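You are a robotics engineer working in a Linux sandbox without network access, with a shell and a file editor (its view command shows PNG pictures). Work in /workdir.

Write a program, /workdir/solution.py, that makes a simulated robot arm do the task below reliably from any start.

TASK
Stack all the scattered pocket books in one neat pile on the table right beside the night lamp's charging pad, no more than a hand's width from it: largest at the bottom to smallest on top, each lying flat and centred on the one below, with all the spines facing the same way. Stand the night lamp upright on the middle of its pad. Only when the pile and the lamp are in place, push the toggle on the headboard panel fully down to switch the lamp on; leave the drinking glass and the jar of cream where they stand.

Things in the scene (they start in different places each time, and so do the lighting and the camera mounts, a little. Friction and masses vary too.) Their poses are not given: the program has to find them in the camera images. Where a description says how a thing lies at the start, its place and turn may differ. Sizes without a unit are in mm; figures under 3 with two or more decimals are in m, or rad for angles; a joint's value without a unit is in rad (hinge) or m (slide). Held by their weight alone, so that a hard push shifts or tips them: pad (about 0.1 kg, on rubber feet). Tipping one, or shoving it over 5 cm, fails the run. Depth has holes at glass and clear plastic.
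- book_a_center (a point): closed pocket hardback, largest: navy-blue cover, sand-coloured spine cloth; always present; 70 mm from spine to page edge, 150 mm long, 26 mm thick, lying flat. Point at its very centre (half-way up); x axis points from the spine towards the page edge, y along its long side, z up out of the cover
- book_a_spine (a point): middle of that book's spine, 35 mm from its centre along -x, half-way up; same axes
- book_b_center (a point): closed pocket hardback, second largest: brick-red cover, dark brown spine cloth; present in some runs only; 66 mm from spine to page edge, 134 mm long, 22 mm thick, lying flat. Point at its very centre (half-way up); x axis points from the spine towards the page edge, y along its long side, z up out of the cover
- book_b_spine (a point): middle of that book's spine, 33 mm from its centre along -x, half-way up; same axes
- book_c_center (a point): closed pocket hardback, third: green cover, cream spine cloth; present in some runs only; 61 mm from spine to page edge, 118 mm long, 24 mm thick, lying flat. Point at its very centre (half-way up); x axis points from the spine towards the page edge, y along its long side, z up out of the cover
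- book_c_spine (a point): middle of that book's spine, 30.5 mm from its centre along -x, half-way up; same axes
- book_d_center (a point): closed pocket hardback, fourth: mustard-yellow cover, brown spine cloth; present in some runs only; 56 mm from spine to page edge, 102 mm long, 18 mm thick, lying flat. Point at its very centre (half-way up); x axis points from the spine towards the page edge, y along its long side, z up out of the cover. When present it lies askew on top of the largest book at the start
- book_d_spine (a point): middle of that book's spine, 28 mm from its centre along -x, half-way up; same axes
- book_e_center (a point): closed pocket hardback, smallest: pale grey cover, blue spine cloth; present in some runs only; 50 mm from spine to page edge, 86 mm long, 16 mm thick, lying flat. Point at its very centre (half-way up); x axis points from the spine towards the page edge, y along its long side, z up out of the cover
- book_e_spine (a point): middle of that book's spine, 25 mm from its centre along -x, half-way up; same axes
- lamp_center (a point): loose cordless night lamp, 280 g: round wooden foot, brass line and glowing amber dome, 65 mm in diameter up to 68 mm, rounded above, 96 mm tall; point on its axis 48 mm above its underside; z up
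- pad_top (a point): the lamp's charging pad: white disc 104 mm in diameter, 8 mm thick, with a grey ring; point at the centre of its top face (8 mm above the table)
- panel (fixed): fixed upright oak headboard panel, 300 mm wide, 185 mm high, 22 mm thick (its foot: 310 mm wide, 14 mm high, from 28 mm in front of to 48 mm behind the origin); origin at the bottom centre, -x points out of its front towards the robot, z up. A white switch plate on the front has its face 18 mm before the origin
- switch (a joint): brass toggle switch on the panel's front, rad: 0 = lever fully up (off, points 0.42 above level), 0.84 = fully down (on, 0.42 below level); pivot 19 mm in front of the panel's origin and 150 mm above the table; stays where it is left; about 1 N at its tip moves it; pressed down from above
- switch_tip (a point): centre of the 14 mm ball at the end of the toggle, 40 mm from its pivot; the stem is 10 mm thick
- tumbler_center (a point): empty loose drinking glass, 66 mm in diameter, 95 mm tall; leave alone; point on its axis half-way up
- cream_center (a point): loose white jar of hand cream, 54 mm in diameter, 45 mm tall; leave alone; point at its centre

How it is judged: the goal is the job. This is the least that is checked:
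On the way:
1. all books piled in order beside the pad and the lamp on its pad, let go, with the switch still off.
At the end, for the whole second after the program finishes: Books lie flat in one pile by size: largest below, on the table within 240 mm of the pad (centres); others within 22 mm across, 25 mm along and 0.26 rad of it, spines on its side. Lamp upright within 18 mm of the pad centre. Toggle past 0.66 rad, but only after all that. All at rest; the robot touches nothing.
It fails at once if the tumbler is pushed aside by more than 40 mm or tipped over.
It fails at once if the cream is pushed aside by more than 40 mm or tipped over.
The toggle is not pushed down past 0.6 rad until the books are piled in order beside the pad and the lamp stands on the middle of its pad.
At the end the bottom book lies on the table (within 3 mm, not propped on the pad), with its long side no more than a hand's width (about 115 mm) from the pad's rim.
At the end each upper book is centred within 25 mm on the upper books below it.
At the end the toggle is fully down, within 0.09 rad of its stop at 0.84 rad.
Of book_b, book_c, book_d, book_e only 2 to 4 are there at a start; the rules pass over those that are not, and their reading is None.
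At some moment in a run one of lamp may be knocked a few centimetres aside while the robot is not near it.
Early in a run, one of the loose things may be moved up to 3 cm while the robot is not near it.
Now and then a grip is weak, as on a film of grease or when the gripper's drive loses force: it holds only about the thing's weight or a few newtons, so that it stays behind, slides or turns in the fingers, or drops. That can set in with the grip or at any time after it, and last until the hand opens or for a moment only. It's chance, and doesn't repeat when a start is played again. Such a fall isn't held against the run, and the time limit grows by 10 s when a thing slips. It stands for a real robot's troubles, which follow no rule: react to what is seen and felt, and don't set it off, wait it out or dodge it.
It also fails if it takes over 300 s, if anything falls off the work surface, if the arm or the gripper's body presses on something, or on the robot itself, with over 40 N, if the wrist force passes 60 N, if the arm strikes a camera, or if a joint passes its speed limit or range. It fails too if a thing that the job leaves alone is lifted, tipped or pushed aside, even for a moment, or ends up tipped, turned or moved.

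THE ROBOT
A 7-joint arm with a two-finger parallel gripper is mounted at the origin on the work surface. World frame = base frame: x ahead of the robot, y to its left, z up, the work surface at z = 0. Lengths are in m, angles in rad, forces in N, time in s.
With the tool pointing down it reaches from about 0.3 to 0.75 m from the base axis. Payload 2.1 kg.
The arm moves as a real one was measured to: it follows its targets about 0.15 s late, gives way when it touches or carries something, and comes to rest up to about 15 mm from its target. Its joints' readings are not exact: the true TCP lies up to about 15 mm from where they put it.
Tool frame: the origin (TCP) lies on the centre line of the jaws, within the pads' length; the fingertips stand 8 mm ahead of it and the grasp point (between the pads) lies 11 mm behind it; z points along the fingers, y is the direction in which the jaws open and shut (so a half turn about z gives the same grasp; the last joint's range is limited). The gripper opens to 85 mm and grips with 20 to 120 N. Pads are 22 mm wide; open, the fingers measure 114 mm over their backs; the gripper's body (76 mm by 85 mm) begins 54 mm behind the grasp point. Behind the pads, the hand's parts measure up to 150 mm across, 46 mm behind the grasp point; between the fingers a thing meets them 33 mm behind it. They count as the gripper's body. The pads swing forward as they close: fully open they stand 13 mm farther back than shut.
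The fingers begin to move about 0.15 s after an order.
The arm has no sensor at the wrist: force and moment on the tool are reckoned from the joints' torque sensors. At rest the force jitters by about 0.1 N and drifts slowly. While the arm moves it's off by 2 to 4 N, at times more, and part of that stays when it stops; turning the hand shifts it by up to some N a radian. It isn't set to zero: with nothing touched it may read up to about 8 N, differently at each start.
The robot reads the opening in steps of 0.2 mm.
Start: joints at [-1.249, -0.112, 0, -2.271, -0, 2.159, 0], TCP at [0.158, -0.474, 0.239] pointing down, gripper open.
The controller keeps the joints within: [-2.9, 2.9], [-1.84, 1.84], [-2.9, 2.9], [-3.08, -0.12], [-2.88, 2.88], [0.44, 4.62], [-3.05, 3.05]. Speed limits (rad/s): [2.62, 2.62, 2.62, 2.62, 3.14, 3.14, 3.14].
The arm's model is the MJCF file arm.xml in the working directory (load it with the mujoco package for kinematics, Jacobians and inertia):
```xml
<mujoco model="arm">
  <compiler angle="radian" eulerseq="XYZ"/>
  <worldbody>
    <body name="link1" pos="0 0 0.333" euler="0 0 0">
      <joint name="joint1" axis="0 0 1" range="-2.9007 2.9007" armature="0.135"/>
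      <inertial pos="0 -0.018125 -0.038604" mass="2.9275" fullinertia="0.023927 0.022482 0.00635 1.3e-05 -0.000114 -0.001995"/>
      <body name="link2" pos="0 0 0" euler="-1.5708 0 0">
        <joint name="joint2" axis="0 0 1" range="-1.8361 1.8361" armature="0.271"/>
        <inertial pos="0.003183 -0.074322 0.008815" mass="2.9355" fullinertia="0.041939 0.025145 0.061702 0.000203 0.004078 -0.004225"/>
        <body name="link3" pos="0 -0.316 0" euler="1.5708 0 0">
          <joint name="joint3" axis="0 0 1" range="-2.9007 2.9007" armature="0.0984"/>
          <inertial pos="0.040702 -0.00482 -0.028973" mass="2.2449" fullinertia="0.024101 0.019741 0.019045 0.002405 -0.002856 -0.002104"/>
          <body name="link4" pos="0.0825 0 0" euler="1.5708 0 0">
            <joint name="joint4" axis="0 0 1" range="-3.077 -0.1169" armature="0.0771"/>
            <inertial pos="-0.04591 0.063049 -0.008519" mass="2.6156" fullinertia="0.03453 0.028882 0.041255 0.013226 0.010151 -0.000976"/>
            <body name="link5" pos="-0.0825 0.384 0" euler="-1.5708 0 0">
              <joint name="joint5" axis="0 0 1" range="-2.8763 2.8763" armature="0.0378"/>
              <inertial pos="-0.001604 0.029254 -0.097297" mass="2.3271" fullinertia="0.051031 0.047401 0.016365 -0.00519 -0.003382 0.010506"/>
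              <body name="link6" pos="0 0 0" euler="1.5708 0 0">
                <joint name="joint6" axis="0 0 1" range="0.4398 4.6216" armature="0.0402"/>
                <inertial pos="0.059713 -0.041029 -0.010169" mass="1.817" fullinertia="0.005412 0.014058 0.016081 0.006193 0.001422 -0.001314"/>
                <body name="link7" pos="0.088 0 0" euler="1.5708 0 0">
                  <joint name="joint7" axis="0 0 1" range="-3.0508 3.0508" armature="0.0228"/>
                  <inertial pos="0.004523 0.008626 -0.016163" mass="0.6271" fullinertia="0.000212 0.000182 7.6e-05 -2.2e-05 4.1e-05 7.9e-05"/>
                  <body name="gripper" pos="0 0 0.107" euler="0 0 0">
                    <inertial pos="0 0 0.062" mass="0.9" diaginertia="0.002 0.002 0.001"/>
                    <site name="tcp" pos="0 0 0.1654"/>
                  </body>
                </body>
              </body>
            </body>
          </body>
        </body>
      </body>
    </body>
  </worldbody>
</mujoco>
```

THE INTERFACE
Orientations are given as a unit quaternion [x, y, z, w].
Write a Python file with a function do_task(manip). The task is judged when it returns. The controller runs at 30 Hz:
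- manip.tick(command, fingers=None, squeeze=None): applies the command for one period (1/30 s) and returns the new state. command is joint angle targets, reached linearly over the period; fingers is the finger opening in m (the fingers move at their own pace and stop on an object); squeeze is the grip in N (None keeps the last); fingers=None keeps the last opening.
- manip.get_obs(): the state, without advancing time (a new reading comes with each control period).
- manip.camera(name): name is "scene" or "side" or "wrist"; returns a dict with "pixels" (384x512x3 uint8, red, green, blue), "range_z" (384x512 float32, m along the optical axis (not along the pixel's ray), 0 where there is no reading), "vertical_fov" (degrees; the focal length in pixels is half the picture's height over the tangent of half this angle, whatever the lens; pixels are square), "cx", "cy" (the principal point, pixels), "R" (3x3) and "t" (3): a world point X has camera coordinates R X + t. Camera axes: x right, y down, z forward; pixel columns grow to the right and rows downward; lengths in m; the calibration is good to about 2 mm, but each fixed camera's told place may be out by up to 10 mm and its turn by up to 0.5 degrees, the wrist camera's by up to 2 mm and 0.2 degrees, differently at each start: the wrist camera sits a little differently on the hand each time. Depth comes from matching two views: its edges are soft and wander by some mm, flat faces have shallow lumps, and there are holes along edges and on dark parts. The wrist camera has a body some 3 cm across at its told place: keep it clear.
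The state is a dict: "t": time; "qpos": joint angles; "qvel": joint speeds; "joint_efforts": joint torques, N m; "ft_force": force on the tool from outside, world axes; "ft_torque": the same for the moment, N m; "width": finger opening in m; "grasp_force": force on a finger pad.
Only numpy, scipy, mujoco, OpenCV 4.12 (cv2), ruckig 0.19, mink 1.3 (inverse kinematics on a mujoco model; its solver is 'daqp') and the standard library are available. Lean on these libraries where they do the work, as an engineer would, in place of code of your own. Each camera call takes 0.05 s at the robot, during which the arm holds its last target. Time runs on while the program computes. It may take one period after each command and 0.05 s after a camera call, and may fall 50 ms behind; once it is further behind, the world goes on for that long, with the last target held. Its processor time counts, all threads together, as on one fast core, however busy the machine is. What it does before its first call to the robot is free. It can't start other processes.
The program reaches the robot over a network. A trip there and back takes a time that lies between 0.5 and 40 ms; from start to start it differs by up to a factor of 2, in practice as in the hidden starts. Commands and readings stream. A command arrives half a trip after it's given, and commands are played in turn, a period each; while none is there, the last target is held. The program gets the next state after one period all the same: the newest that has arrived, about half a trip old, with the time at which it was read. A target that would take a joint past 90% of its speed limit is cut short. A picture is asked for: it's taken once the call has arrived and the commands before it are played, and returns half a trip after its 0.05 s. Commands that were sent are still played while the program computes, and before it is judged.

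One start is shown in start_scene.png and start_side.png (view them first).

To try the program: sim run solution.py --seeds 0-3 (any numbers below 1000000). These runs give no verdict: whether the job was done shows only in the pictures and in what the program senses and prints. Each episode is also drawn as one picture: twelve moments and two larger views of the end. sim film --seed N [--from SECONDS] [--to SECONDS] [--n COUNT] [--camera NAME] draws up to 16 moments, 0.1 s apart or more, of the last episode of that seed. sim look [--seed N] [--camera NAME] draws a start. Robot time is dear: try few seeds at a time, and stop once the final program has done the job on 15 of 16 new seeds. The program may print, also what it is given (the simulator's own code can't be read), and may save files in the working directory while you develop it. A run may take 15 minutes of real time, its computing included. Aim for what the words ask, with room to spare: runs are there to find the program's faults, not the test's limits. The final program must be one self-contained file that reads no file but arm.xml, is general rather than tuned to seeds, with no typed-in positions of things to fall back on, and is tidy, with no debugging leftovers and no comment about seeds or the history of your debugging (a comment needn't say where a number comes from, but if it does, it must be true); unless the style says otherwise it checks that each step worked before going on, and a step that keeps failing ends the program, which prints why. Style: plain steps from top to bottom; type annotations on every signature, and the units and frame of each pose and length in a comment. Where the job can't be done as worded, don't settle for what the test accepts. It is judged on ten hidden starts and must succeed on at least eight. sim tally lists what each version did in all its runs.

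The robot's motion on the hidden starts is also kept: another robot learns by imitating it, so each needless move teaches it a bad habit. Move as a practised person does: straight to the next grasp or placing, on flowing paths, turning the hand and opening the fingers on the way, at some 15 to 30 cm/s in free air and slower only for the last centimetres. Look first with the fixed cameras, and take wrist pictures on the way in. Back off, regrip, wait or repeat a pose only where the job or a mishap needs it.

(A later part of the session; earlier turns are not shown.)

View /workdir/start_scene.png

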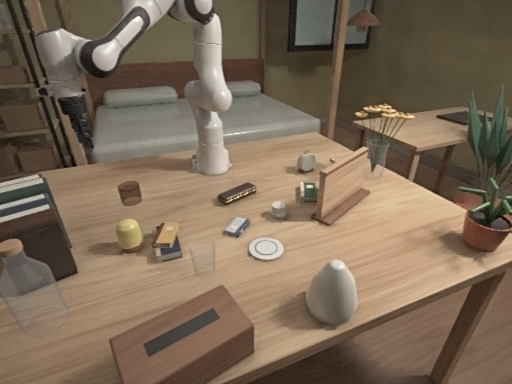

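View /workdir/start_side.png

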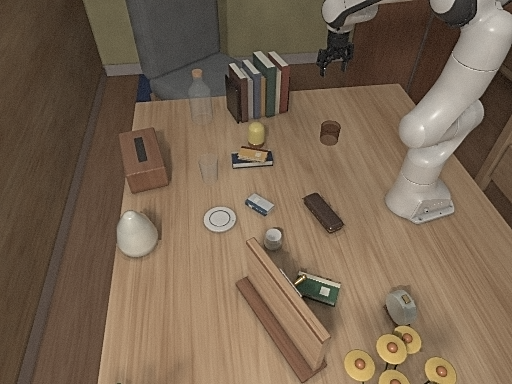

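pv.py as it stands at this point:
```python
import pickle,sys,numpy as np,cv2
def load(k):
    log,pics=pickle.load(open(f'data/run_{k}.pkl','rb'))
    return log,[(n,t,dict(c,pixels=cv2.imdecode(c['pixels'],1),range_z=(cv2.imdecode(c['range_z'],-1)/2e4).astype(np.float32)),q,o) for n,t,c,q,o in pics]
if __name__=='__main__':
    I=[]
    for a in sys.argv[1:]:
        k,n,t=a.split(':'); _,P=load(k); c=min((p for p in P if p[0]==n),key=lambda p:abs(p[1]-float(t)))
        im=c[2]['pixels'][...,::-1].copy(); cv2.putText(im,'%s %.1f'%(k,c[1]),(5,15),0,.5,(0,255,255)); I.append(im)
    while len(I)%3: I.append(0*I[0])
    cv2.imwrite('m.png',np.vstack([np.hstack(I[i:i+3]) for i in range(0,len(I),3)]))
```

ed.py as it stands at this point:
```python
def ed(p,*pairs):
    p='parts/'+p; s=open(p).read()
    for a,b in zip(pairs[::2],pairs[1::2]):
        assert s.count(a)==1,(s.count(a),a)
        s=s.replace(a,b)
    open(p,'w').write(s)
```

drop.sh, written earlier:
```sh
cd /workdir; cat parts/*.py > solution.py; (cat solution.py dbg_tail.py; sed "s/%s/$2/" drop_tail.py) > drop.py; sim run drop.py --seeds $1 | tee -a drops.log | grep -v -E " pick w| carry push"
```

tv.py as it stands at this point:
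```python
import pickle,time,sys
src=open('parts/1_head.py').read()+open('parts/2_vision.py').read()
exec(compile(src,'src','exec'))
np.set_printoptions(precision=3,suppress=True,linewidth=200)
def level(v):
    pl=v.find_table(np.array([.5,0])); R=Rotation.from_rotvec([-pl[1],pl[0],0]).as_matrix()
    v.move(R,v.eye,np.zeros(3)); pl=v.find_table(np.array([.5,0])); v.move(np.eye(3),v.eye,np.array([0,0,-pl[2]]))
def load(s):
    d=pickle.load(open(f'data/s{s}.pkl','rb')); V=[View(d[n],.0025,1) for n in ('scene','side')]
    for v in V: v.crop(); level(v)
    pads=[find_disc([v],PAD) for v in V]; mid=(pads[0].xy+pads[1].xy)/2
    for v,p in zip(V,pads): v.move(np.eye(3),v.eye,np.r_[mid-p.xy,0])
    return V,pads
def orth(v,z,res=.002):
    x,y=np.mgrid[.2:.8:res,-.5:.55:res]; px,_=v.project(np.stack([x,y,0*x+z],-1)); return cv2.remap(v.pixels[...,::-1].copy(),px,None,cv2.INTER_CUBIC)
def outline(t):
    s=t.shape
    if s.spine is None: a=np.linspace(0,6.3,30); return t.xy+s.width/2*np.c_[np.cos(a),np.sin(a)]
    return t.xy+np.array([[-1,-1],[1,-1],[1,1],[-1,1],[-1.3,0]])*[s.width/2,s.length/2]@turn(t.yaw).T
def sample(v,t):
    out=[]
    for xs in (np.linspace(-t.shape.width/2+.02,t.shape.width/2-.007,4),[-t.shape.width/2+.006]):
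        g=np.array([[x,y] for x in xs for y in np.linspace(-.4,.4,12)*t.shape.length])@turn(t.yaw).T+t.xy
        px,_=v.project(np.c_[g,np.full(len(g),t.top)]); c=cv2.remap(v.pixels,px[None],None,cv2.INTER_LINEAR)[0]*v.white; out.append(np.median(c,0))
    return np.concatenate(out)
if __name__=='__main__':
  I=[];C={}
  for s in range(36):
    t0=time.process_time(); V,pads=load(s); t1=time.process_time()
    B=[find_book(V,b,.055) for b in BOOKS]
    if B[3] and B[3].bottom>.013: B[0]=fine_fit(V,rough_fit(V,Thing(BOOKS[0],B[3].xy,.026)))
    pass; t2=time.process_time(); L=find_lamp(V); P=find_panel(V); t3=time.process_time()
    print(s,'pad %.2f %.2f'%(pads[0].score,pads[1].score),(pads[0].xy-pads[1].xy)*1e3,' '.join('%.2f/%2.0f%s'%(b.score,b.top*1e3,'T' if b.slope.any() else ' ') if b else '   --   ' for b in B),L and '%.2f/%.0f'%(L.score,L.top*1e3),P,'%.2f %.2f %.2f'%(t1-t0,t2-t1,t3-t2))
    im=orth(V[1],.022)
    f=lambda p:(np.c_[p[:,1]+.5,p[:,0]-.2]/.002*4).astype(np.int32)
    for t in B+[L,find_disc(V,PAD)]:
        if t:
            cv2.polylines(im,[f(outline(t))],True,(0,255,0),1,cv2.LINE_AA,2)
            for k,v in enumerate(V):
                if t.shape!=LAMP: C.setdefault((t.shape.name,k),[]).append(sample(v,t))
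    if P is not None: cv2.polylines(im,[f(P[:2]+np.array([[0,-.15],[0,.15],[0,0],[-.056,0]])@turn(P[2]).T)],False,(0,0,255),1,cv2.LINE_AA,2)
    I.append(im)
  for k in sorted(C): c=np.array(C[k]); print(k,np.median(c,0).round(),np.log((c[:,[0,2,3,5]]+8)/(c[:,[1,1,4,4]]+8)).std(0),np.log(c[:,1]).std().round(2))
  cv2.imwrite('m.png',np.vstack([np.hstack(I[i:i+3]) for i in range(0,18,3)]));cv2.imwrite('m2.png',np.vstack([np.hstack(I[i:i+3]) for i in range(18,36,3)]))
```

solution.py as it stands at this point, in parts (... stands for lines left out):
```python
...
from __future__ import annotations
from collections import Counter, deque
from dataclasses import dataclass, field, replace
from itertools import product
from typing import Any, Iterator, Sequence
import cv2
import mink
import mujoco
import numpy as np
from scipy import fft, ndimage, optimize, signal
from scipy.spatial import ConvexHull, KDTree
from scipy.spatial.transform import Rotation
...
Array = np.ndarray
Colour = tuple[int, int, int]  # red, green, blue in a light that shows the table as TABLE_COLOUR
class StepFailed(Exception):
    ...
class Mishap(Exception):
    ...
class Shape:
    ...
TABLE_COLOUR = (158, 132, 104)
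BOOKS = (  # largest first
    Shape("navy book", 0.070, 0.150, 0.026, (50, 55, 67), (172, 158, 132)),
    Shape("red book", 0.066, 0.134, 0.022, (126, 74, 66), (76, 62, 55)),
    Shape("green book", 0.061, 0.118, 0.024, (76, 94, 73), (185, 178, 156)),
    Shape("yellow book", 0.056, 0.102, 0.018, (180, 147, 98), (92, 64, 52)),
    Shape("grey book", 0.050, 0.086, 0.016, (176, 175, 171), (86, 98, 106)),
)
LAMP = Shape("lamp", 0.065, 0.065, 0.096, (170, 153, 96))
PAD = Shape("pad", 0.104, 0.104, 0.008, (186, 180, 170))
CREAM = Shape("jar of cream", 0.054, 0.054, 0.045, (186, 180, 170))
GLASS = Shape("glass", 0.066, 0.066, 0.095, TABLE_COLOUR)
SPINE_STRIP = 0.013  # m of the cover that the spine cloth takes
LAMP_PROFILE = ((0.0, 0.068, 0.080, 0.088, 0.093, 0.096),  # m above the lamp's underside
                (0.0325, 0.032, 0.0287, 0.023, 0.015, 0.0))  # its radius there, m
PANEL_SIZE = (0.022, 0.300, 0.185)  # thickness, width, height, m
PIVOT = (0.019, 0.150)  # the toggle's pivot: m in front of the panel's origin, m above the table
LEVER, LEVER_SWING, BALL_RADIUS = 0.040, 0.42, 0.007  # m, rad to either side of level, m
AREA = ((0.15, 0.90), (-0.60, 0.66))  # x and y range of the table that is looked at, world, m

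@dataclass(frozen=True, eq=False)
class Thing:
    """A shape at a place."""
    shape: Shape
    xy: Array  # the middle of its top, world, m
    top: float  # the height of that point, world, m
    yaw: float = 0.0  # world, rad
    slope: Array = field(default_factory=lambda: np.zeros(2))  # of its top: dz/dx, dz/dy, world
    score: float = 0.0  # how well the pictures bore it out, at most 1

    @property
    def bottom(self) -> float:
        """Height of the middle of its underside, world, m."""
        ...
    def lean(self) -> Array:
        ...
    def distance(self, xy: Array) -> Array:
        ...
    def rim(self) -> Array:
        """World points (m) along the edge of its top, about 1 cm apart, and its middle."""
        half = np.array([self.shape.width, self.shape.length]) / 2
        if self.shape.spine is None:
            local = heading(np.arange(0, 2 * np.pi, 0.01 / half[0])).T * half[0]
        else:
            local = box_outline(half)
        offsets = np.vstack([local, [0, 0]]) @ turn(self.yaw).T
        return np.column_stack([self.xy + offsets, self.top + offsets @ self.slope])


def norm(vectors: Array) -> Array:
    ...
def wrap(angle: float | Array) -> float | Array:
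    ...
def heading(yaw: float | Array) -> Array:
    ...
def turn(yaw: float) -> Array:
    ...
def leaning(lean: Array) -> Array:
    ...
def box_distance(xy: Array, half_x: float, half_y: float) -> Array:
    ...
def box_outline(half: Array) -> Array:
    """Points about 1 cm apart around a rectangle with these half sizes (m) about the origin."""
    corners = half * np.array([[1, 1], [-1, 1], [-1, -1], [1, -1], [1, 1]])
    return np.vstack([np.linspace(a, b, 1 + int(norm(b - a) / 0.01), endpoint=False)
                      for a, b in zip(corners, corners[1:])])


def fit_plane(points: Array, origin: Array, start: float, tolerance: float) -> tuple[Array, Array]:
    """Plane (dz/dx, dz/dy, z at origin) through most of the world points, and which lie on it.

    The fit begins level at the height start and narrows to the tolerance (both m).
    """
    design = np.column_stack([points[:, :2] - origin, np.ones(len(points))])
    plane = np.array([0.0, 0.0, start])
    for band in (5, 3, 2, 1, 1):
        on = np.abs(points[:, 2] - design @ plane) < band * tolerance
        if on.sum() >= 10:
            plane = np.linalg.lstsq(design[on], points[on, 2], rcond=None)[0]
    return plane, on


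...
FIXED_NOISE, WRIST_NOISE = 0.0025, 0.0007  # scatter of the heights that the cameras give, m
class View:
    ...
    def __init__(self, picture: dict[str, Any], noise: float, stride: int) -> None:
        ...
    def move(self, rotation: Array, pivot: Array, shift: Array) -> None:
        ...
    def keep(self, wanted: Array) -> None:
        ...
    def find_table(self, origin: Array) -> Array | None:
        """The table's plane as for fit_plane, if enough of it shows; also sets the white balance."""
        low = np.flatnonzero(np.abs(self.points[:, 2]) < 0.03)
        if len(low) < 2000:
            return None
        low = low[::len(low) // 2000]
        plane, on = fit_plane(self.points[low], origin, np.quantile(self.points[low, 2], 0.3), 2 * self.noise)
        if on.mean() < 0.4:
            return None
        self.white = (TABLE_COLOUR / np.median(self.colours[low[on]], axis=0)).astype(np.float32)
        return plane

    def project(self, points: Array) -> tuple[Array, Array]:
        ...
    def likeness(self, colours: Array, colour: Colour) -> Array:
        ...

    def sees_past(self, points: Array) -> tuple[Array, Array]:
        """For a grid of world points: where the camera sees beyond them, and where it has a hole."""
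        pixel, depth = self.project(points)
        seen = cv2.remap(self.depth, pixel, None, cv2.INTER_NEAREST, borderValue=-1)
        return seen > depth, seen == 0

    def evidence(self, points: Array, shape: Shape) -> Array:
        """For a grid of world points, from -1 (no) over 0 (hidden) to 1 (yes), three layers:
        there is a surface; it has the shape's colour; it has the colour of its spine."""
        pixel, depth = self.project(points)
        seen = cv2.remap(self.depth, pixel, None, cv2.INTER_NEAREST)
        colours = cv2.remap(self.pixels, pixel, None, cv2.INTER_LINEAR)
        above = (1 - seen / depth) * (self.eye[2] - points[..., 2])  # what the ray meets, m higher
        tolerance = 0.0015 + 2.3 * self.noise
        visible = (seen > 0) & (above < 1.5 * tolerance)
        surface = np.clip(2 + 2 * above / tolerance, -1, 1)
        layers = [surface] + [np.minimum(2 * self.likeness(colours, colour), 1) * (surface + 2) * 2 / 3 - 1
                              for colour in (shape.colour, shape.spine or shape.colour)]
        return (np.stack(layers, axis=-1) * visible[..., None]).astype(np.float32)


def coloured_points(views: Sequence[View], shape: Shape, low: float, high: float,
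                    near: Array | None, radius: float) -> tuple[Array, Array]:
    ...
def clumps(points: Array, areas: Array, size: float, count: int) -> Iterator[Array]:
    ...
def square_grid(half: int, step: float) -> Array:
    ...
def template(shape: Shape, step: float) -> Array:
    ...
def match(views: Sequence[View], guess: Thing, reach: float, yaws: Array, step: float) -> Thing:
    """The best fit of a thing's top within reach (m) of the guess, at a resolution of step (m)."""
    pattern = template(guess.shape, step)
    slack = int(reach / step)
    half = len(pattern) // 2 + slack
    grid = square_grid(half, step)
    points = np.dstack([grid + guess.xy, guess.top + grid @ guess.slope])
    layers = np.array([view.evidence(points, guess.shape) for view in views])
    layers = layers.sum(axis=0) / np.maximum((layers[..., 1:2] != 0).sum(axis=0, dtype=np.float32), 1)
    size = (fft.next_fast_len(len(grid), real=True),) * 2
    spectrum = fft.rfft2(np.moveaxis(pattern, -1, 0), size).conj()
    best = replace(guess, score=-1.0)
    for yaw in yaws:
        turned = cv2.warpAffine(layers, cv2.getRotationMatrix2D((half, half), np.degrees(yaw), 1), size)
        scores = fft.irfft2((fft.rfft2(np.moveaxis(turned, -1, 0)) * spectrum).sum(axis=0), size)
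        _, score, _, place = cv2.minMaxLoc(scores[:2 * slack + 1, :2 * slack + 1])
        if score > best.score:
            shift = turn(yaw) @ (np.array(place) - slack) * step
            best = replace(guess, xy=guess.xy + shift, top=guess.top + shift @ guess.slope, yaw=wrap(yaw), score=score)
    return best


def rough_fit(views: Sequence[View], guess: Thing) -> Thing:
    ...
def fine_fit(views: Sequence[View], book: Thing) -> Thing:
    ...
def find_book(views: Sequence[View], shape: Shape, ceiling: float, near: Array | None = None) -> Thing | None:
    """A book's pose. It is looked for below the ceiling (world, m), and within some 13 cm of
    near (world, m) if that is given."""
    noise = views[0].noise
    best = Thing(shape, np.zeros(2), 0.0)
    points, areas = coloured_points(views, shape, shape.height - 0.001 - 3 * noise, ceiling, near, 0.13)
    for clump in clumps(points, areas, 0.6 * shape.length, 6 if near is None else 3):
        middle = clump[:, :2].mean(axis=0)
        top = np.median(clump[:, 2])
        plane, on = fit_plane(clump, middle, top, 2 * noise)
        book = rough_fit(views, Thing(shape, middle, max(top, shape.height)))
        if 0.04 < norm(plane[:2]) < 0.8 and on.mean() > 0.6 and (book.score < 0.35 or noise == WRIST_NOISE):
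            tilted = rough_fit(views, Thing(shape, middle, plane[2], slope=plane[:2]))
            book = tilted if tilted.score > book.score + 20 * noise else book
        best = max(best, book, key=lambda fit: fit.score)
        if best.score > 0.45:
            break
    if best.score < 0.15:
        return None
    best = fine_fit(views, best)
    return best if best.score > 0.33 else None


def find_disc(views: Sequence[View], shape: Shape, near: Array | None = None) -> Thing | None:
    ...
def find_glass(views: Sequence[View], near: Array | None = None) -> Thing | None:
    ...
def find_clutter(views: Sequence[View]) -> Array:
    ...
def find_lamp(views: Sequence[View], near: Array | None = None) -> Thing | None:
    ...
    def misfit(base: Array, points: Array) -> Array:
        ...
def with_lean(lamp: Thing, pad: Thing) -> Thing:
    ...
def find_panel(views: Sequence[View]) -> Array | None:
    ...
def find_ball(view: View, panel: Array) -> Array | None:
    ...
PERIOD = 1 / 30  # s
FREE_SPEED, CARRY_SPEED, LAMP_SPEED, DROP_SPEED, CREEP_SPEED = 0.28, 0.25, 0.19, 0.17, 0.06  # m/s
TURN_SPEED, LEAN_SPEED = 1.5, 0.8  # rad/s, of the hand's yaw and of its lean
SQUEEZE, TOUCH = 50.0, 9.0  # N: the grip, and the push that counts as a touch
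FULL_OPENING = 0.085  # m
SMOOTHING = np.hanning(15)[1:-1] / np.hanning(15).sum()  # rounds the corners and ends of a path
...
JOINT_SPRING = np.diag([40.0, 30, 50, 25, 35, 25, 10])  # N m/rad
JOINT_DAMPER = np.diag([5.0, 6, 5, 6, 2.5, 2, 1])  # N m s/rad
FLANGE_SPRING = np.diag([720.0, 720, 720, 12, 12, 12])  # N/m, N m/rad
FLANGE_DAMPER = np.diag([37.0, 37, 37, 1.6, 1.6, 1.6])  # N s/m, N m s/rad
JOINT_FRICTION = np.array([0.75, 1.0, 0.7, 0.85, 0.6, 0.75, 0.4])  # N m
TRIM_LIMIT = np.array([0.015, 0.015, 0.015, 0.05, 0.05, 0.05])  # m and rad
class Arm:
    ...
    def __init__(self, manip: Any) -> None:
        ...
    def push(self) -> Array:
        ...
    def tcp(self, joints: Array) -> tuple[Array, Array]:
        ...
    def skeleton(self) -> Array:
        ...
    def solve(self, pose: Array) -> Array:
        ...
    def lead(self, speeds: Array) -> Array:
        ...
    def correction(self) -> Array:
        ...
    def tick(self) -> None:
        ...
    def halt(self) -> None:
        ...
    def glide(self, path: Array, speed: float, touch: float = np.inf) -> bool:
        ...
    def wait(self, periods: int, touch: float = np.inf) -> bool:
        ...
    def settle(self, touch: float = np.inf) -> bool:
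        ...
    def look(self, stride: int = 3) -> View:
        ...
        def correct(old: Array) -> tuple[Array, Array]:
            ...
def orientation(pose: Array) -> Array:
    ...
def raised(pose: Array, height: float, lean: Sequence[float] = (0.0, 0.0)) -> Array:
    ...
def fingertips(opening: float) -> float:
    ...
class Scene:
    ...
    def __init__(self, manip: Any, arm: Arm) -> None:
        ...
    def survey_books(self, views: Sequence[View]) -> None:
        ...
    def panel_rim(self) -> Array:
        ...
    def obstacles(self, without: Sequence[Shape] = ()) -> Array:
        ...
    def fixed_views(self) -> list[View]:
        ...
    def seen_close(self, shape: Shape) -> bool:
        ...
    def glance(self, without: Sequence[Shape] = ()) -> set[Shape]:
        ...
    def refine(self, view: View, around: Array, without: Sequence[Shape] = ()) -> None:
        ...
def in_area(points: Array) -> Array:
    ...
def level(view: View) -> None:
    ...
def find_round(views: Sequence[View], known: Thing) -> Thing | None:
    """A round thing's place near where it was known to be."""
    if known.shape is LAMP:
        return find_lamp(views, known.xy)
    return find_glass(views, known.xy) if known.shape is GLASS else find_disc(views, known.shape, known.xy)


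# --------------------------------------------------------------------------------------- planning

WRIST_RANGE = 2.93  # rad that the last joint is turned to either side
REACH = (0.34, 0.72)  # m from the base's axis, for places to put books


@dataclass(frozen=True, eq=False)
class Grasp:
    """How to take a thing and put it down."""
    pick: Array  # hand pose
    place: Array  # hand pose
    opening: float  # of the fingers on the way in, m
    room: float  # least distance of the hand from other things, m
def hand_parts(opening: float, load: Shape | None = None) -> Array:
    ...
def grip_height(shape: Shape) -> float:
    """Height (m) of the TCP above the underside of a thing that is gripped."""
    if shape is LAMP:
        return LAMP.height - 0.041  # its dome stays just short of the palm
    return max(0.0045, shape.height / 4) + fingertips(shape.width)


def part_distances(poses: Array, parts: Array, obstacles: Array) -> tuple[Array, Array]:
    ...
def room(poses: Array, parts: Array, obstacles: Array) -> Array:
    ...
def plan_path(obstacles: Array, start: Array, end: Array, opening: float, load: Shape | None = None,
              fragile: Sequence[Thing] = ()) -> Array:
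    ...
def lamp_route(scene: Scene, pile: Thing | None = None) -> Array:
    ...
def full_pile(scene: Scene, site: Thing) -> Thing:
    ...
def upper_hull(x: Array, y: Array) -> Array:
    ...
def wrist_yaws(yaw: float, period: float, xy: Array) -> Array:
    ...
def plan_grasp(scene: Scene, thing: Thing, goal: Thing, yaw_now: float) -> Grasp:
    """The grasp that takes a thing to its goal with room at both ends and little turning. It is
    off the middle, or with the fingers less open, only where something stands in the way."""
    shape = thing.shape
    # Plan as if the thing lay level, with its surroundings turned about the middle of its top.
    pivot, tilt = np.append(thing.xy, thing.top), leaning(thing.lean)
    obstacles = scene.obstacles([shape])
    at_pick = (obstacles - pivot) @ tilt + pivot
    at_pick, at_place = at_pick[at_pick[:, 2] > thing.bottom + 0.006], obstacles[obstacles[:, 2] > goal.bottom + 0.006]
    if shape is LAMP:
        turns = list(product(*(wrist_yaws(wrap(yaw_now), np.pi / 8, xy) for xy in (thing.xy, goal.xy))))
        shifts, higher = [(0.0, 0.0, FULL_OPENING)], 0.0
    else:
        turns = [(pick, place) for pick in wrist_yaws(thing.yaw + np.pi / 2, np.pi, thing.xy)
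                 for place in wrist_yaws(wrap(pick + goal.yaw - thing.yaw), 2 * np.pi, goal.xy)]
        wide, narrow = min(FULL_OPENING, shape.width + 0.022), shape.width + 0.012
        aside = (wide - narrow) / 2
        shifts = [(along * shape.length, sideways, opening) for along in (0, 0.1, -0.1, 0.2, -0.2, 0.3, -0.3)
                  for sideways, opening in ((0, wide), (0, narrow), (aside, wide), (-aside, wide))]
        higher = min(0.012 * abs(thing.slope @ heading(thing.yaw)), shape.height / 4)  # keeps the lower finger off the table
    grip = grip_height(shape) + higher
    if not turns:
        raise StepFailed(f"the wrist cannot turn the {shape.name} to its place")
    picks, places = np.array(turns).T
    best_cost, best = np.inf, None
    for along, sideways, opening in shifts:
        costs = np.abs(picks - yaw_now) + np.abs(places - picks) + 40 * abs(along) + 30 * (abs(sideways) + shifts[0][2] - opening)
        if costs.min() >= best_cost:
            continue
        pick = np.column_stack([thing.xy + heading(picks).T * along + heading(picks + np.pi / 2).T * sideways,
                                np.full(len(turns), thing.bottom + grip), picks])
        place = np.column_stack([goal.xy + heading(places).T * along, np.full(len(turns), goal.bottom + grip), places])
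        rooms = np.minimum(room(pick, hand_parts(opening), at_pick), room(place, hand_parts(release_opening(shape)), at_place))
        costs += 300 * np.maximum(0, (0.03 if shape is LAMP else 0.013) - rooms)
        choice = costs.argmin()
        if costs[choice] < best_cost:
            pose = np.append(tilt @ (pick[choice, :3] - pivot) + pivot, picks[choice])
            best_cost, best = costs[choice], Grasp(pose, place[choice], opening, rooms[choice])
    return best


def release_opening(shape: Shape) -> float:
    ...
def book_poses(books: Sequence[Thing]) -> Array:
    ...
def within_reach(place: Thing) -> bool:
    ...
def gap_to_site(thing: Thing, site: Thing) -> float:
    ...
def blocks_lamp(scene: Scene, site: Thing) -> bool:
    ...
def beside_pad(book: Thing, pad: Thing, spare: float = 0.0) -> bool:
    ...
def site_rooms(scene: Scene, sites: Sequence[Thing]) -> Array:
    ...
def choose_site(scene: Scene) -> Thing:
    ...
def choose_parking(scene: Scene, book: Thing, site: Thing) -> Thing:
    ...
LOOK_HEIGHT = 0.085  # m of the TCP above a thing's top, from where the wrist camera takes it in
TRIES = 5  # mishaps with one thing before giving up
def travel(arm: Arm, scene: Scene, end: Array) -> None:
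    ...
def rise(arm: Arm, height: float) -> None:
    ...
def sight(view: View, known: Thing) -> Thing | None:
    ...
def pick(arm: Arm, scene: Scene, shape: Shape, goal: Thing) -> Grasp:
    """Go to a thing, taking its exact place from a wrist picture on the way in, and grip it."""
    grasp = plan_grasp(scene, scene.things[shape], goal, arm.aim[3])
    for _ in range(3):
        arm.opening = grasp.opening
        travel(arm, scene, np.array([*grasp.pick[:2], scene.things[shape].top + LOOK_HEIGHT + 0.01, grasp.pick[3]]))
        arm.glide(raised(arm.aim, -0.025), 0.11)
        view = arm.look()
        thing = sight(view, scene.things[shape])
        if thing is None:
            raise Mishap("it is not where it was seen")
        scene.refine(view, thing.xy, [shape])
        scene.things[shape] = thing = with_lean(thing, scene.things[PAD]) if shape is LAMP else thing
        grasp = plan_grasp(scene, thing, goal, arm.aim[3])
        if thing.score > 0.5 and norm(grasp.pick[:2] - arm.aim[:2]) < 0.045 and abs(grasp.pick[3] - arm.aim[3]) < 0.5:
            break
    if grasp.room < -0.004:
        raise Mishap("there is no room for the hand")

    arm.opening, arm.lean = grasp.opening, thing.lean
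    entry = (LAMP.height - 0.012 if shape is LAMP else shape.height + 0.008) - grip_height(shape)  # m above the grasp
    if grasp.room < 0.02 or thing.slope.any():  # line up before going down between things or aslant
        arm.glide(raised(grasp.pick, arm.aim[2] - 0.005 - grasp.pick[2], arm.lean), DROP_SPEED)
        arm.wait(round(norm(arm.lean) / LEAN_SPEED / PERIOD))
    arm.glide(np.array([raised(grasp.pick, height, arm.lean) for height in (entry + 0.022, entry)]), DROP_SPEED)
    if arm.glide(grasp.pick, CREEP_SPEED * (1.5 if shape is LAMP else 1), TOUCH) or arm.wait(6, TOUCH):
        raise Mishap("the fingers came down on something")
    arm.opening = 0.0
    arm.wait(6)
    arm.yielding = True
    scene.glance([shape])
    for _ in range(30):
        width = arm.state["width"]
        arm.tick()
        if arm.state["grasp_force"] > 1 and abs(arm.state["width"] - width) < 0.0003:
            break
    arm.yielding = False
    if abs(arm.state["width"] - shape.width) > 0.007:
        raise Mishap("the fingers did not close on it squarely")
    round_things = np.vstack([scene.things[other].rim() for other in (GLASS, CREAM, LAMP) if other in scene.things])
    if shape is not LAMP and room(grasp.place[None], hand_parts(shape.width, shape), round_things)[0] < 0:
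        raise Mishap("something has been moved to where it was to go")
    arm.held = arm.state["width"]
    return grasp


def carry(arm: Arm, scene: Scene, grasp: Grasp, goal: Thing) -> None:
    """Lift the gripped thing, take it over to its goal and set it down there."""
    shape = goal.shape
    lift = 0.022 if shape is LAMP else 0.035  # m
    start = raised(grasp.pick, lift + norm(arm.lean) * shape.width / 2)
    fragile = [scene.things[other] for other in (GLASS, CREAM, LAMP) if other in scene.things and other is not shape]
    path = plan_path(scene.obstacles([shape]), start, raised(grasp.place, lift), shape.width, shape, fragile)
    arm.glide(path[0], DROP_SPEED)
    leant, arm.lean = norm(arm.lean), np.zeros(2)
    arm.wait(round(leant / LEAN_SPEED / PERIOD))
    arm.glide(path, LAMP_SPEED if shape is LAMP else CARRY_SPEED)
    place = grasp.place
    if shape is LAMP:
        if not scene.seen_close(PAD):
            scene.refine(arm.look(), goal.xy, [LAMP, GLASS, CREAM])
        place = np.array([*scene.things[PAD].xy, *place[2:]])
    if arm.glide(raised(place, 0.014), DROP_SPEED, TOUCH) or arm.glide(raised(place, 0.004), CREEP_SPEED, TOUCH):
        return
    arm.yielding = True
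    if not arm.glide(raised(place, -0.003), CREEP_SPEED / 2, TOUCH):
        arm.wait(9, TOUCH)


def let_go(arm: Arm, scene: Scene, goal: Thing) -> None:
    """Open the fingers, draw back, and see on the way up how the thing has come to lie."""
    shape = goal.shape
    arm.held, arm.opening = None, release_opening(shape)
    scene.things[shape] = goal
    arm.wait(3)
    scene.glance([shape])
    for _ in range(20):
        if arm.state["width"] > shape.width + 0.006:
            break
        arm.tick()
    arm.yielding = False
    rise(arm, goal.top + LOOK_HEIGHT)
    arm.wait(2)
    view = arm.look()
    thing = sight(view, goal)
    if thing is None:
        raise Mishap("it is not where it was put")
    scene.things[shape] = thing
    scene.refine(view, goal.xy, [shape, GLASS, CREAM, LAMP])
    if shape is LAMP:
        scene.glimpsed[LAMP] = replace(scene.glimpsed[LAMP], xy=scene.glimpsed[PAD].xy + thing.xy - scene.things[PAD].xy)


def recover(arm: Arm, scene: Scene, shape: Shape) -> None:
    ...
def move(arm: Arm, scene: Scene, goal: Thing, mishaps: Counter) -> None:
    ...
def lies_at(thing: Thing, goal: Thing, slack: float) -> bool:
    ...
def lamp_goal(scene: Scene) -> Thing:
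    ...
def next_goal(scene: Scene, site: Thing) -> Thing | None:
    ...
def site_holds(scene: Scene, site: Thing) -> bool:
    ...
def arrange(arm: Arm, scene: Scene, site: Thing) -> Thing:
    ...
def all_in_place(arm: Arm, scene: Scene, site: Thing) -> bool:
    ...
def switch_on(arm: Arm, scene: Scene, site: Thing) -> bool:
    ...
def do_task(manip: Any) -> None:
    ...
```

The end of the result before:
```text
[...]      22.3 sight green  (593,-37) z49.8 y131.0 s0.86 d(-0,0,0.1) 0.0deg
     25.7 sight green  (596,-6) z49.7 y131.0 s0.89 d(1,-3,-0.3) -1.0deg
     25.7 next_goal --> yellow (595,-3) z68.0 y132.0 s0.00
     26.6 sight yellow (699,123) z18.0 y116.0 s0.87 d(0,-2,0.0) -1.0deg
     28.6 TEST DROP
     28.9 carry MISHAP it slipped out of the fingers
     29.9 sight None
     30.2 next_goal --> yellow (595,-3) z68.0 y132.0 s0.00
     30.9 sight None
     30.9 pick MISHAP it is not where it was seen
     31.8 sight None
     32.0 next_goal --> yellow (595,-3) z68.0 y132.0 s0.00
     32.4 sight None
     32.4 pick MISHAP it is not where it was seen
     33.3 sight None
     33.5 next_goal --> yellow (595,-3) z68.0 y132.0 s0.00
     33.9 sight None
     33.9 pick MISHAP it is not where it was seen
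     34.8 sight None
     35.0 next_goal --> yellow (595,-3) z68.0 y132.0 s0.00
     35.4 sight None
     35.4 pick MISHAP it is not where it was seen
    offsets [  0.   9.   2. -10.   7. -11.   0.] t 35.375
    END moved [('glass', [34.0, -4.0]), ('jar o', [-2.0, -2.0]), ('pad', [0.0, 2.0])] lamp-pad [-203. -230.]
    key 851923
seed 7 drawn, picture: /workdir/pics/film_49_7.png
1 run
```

```bash
cd /workdir; python pv.py 851923:wrist:29.9 851923:wrist:30.9 851923:scene:30.1 851923:side:30.1 851923:scene:0 851923:side:0; python - <<'E'
import pickle,numpy as np,solution as S,pv
from solution import *
class M:
    def __init__(s,d): s.d=d
    def get_obs(s): return s.d['obs']
    def camera(s,n): return s.d[n]
obs=pickle.load(open('data/s0.pkl','rb'))['obs']
log,P=pv.load('851923'); m=M({'obs':obs,'scene':P[0][2],'side':P[1][2]}); sc=Scene(m,Arm(m)); F=[p for p in P[2:] if p[0]!='wrist']; G=sc.things[GLASS]; print(G.xy)
for p,q in zip(F[::2],F[1::2]):
    m.d.update(scene=p[2],side=q[2]); V=sc.fixed_views(); t=find_round(V,G); print(p[1],t and ((t.xy-G.xy).round(3),round(float(t.score),2)))
E
```

View /workdir/m.png

```text
[ 0.719 -0.248]
4.8083 (array([0., 0.]), 0.97)
8.725 (array([0., 0.]), 0.97)
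10.6833 (array([-0.002, -0.002]), 0.75)
13.7167 (array([0., 0.]), 0.97)
16.175 (array([-0.002,  0.   ]), 0.97)
19.175 (array([0., 0.]), 0.96)
23.5583 (array([-0.002,  0.   ]), 0.97)
25.0833 (array([-0.002,  0.   ]), 0.96)
27.8167 (array([-0.003, -0.002]), 0.74)
30.025 (array([ 0.002, -0.002]), 0.9)
31.8667 (array([ 0.027, -0.004]), 0.51)
33.4 (array([ 0.014, -0.002]), 0.55)
34.925 (array([-0.006,  0.001]), 0.49)
35.4667 (array([ 0.034, -0.004]), 0.49)
```

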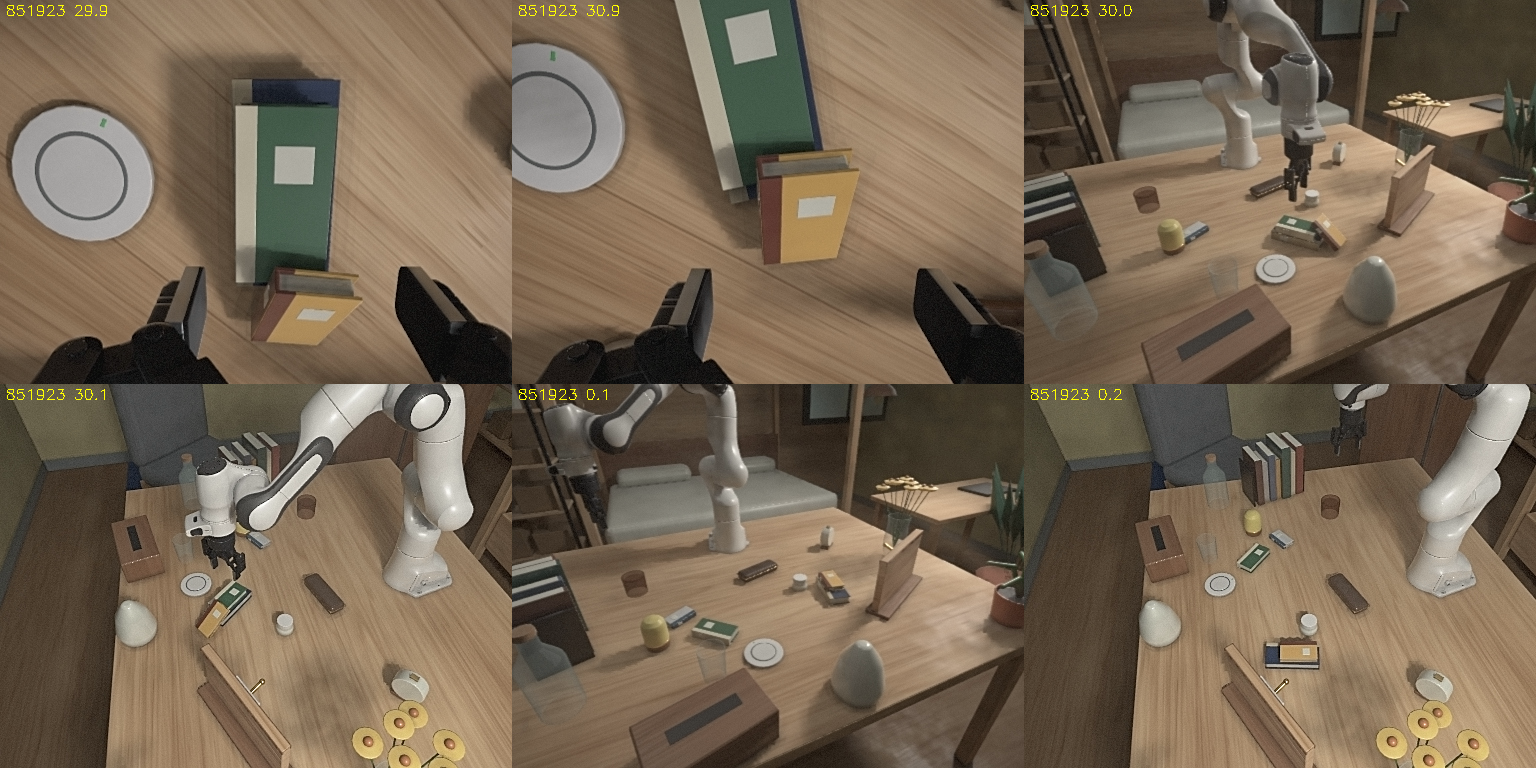

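```bash
cd /workdir; export OPENBLAS_NUM_THREADS=1; python - <<'E'
from ed import ed
ed('1_head.py','''def fit_plane(points: Array, origin: Array, start: float, tolerance: float)''','''def fit_plane(points: Array, origin: Array, start: float, bands: Array)''',
"The fit begins level at the height start and narrows to the tolerance (both m).","The fit begins level at the height start (m) and takes in the points within each band (m) in turn.",
"for band in (5, 3, 2, 1, 1):","for band in bands:","< band * tolerance","< band",
'''        offsets = np.vstack([local, [0, 0]]) @ turn(self.yaw).T
        return np.column_stack([self.xy + offsets, self.top + offsets @ self.slope])
''','''        return self.on_top(np.vstack([local, [0, 0]]) @ turn(self.yaw).T)

    def on_top(self, offsets: Array) -> Array:
        """World points (m) in the plane of its top that would be offset so (x, y; m) if it were level."""
        return np.append(self.xy, self.top) + offsets @ leaning(self.lean)[:, :2].T
''',"yaw: float = 0.0  # world, rad","yaw: float = 0.0  # world, rad, as it would be if it were level")
ed('2_vision.py',"0.3), 2 * self.noise)","0.3), self.noise * np.array([10, 6, 4, 2, 2]))",
'''    def evidence(self, points: Array, shape: Shape) -> Array:
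        """For a grid of world points, from -1 (no) over 0 (hidden) to 1 (yes), three layers:
        there is a surface; it has the shape's colour; it has the colour of its spine."""
''','''    def evidence(self, points: Array, guess: Thing) -> Array:
        """For a grid of world points in the plane of a thing's top, from -1 (no) over 0 (hidden) to
        1 (yes), three layers: there is a surface; it has the thing's colour; it has that of its spine."""
        shape, eye_height = guess.shape, (self.eye - points[0, 0]) @ leaning(guess.lean)[:, 2]
''',"(self.eye[2] - points[..., 2])  # what the ray meets, m higher","eye_height  # what the ray meets, m over the plane",
"(seen > 0) & (above < 1.5 * tolerance)","(seen > 0) & (above < 1.5 * tolerance) & (eye_height > 0.2 * depth)",
'''    points = np.dstack([grid + guess.xy, guess.top + grid @ guess.slope])
    layers = np.array([view.evidence(points, guess.shape) for''','''    points = guess.on_top(grid)
    layers = np.array([view.evidence(points, guess) for''',
'''            shift = turn(yaw) @ (np.array(place) - slack) * step
            best = replace(guess, xy=guess.xy + shift, top=guess.top + shift @ guess.slope, yaw=wrap(yaw), score=score)
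''','''            middle = guess.on_top(turn(yaw) @ (np.array(place) - slack) * step)
            best = replace(guess, xy=middle[:2], top=middle[2], yaw=wrap(yaw), score=score)
''',"fit_plane(clump, middle, top, 2 * noise)","fit_plane(clump, middle, top, np.geomspace(0.05, 2 * noise, 7))","norm(plane[:2]) < 0.8","norm(plane[:2]) < 1.6")
ed('4_world.py','''    opening: float  # of the fingers on the way in, m
''','''    pick_lean: Array  # of the hand, as for Thing.lean
    place_lean: Array
    opening: float  # of the fingers on the way in, m
''',
'''    if shape is LAMP:
        turns =''','''    pitch = thing.lean @ heading(thing.yaw)  # about the line between the fingers, rad
    askew = pitch - np.clip(pitch, -MOST_PITCH, MOST_PITCH)  # what of it the hand does not follow
    if shape is LAMP:
        turns =''',
"higher = min(0.012 * abs(thing.slope @ heading(thing.yaw)), shape.height / 4)  # keeps the lower finger off the table",
"higher = min(0.012 * (abs(thing.slope @ heading(thing.yaw)) + abs(askew)), shape.height / 3)  # for tilted fingers",
'''            best_cost, best = costs[choice], Grasp(pose, place[choice], opening, rooms[choice])
''','''            leans = thing.lean - askew * heading(thing.yaw), -askew * heading(goal.yaw)
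            best_cost, best = costs[choice], Grasp(pose, place[choice], *leans, opening, rooms[choice])
''',"REACH = (0.34","MOST_PITCH = 0.40  # rad that the hand pitches to follow a leaning book; the rest is made up on setting it down\nREACH = (0.34")
ed('5_task.py',"grasp.opening, thing.lean","grasp.opening, grasp.pick_lean",
'''    leant, arm.lean = norm(arm.lean), np.zeros(2)
    arm.wait(round(leant / LEAN_SPEED / PERIOD))
''','''    arm.lean = grasp.place_lean
    arm.wait(round(norm(grasp.place_lean - grasp.pick_lean) / LEAN_SPEED / PERIOD))
''','''    arm.yielding = False
    rise(arm, goal.top + LOOK_HEIGHT)
    arm.wait(2)
''','''    arm.yielding = False
    rise(arm, goal.top + LOOK_HEIGHT)
    arm.wait(2)
    arm.lean = np.zeros(2)
''',
'''    if grasp.room < -0.004:
''','''    if norm(grasp.pick_lean) > 0.6:
        raise StepFailed(f"the {shape.name} stands too steeply on its long edge to be gripped")
    if grasp.room < -0.004:
''')
E
cat parts/*.py > solution.py; python - <<'E'
import pv,numpy as np
from solution import *
_,P=pv.load('851923')
for t in (29.9,30.9,31.8,26.6):
    c=min((p for p in P if p[0]=='wrist'),key=lambda p:abs(p[1]-t))[2]; v=View(c,WRIST_NOISE,3); pl=v.find_table(v.eye[:2]); v.move(leaning([-pl[1],pl[0]]),np.r_[v.eye[:2],pl[2]],np.array([0,0,-pl[2]]))
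    b=find_book([v],BOOKS[3],.2,np.array([.67,.09])); print(t,b,b and b.lean)
E
bash drop.sh 7 "{1:.2,4:.07,6:.12}"
```

```text
29.9 Thing(shape=Shape(name='yellow book', width=0.056, length=0.102, height=0.018, colour=(180, 147, 98), spine=(92, 64, 52)), xy=array([0.66882803, 0.06297409]), top=np.float64(0.0482397584915346), yaw=np.float64(2.146754979953025), slope=array([-0.54360894, -0.48506045]), score=0.8228567242622375) [-0.41920052  0.46979949]
30.9 Thing(shape=Shape(name='yellow book', width=0.056, length=0.102, height=0.018, colour=(180, 147, 98), spine=(92, 64, 52)), xy=array([0.66942032, 0.06504643]), top=np.float64(0.04759861274966246), yaw=np.float64(2.129301687433082), slope=array([-0.55926843, -0.47004791]), score=0.8450556993484497) [-0.40595278  0.48300731]
31.8 Thing(shape=Shape(name='yellow book', width=0.056, length=0.102, height=0.018, colour=(180, 147, 98), spine=(92, 64, 52)), xy=array([0.6696233 , 0.06609602]), top=np.float64(0.047033902760919746), yaw=np.float64(2.129301687433082), slope=array([-0.5481766 , -0.47694888]), score=0.8396732211112976) [-0.41245757  0.47405414]
26.6 Thing(shape=Shape(name='yellow book', width=0.056, length=0.102, height=0.018, colour=(180, 147, 98), spine=(92, 64, 52)), xy=array([0.71258878, 0.12259646]), top=np.float64(0.018), yaw=np.float64(2.0245819323134215), slope=array([0., 0.]), score=0.8659225106239319) [ 0. -0.]
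seed 7: ran (58.49 s, 0.73 s of it while the program computed)
  peaks (forces smoothed over 0.04 s; joint_speed as a share of its limit): {'wrist_N': 11.23, 'joint_speed': 0.54}
  printed:
    yellow book: it slipped out of the fingers
    navy book: it slipped out of the fingers
    navy book: it slipped out of the fingers
    green book: it slipped out of the fingers
    done: the books are piled, the lamp is on its pad and the toggle is down
      0.6 next_goal --> yellow (672,141) z18.0 y132.0 s0.00
      3.7 sight yellow (496,213) z43.8 y77.0 s0.88 d(-1,-2,-0.0) -1.0deg
      5.5 TEST DROP
      5.8 carry MISHAP it slipped out of the fingers
      6.9 sight yellow (574,175) z43.7 y101.0 s0.87 d(-65,20,-0.2) 24.0deg
      6.9 next_goal --> yellow (699,125) z18.0 y132.0 s0.00
      7.5 sight yellow (572,175) z43.7 y101.0 s0.85 d(-2,1,0.1) 0.0deg
     11.3 sight yellow (699,124) z18.0 y133.0 s0.86 d(-0,-1,0.0) 1.0deg
     11.3 next_goal --> navy b (595,-4) z26.0 y132.0 s0.00
     12.3 sight navy b (514,209) z26.0 y76.0 s0.87 d(0,-3,0.0) -2.0deg
     14.4 carry MISHAP it slipped out of the fingers
     15.5 sight navy b (515,209) z26.0 y77.0 s0.85 d(-51,39,0.0) 1.0deg
     15.5 next_goal --> navy b (595,-4) z26.0 y132.0 s0.00
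     16.1 sight navy b (514,208) z26.0 y77.0 s0.86 d(-1,-1,0.0) 0.0deg
     17.5 GLANCE moved lamp (543,-363) z93.7 y0.0 s0.89 -> lamp (490,-348) z95.5 y0.0 s0.84
     18.8 TEST DROP
     19.1 carry MISHAP it slipped out of the fingers
     20.4 sight navy b (603,21) z26.0 y126.0 s0.86 d(9,25,0.0) 49.0deg
     20.4 next_goal --> navy b (595,-4) z26.0 y132.0 s0.00
     20.9 sight navy b (603,20) z26.0 y126.0 s0.87 d(-0,-1,0.0) 0.0deg
     24.4 sight navy b (595,-2) z26.0 y133.0 s0.86 d(0,1,0.0) 1.0deg
     24.4 next_goal --> green  (595,-2) z50.0 y133.0 s0.00
     25.5 sight green  (563,-213) z24.0 y136.0 s0.87 d(-4,-5,0.0) 1.0deg
     27.6 TEST DROP
     27.9 carry MISHAP it slipped out of the fingers
     29.0 sight green  (598,-91) z35.6 y133.0 s0.85 TILT0.54 d(4,-81,11.6) -3.0deg
     29.0 next_goal --> green  (595,-2) z50.0 y133.0 s0.00
     29.8 sight green  (600,-91) z35.6 y133.0 s0.88 TILT0.54 d(2,-0,-0.0) 0.0deg
     34.9 sight green  (596,-4) z49.8 y133.0 s0.75 d(1,-2,-0.2) 0.0deg
     34.9 next_goal --> yellow (595,-2) z68.0 y133.0 s0.00
     35.9 sight yellow (699,123) z18.0 y133.0 s0.87 d(1,2,0.0) 0.0deg
     39.9 sight yellow (596,-1) z67.7 y133.0 s0.87 d(1,1,-0.3) 0.0deg
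     39.9 next_goal --> lamp (689,-117) z104.0 y0.0 s0.00
     41.5 sight lamp (490,-353) z97.0 y0.0 s0.99 d(-1,-5,1.5) 0.0deg
     46.4 sight lamp (690,-118) z105.1 y0.0 s1.00 d(1,-1,1.1) 0.0deg
     46.4 next_goal --> grey b (595,-2) z84.0 y133.0 s0.00
     47.9 sight grey b (447,-291) z16.0 y-153.0 s0.93 d(-5,-2,-0.3) 0.0deg
     52.3 sight grey b (596,-3) z83.8 y132.0 s0.86 d(1,-1,-0.2) -1.0deg
     52.3 next_goal --> None
     54.2 find_ball [562.1 364.9 165.6] exp [563. 371.]
     54.9 next_goal --> None
     56.6 find_ball [563.2 364.7 133.6] exp [563. 371.]
     56.7 next_goal --> None
    offsets [  0.   8.   1. -11.   7. -10.  -0.] t 56.7417
    END moved [('glass', [0.0, 0.0]), ('jar o', [2.0, 0.0]), ('pad', [2.0, 2.0])] lamp-pad [-1.  0.]
    key 851923
seed 7 drawn, picture: /workdir/pics/film_50_7.png
1 run
```

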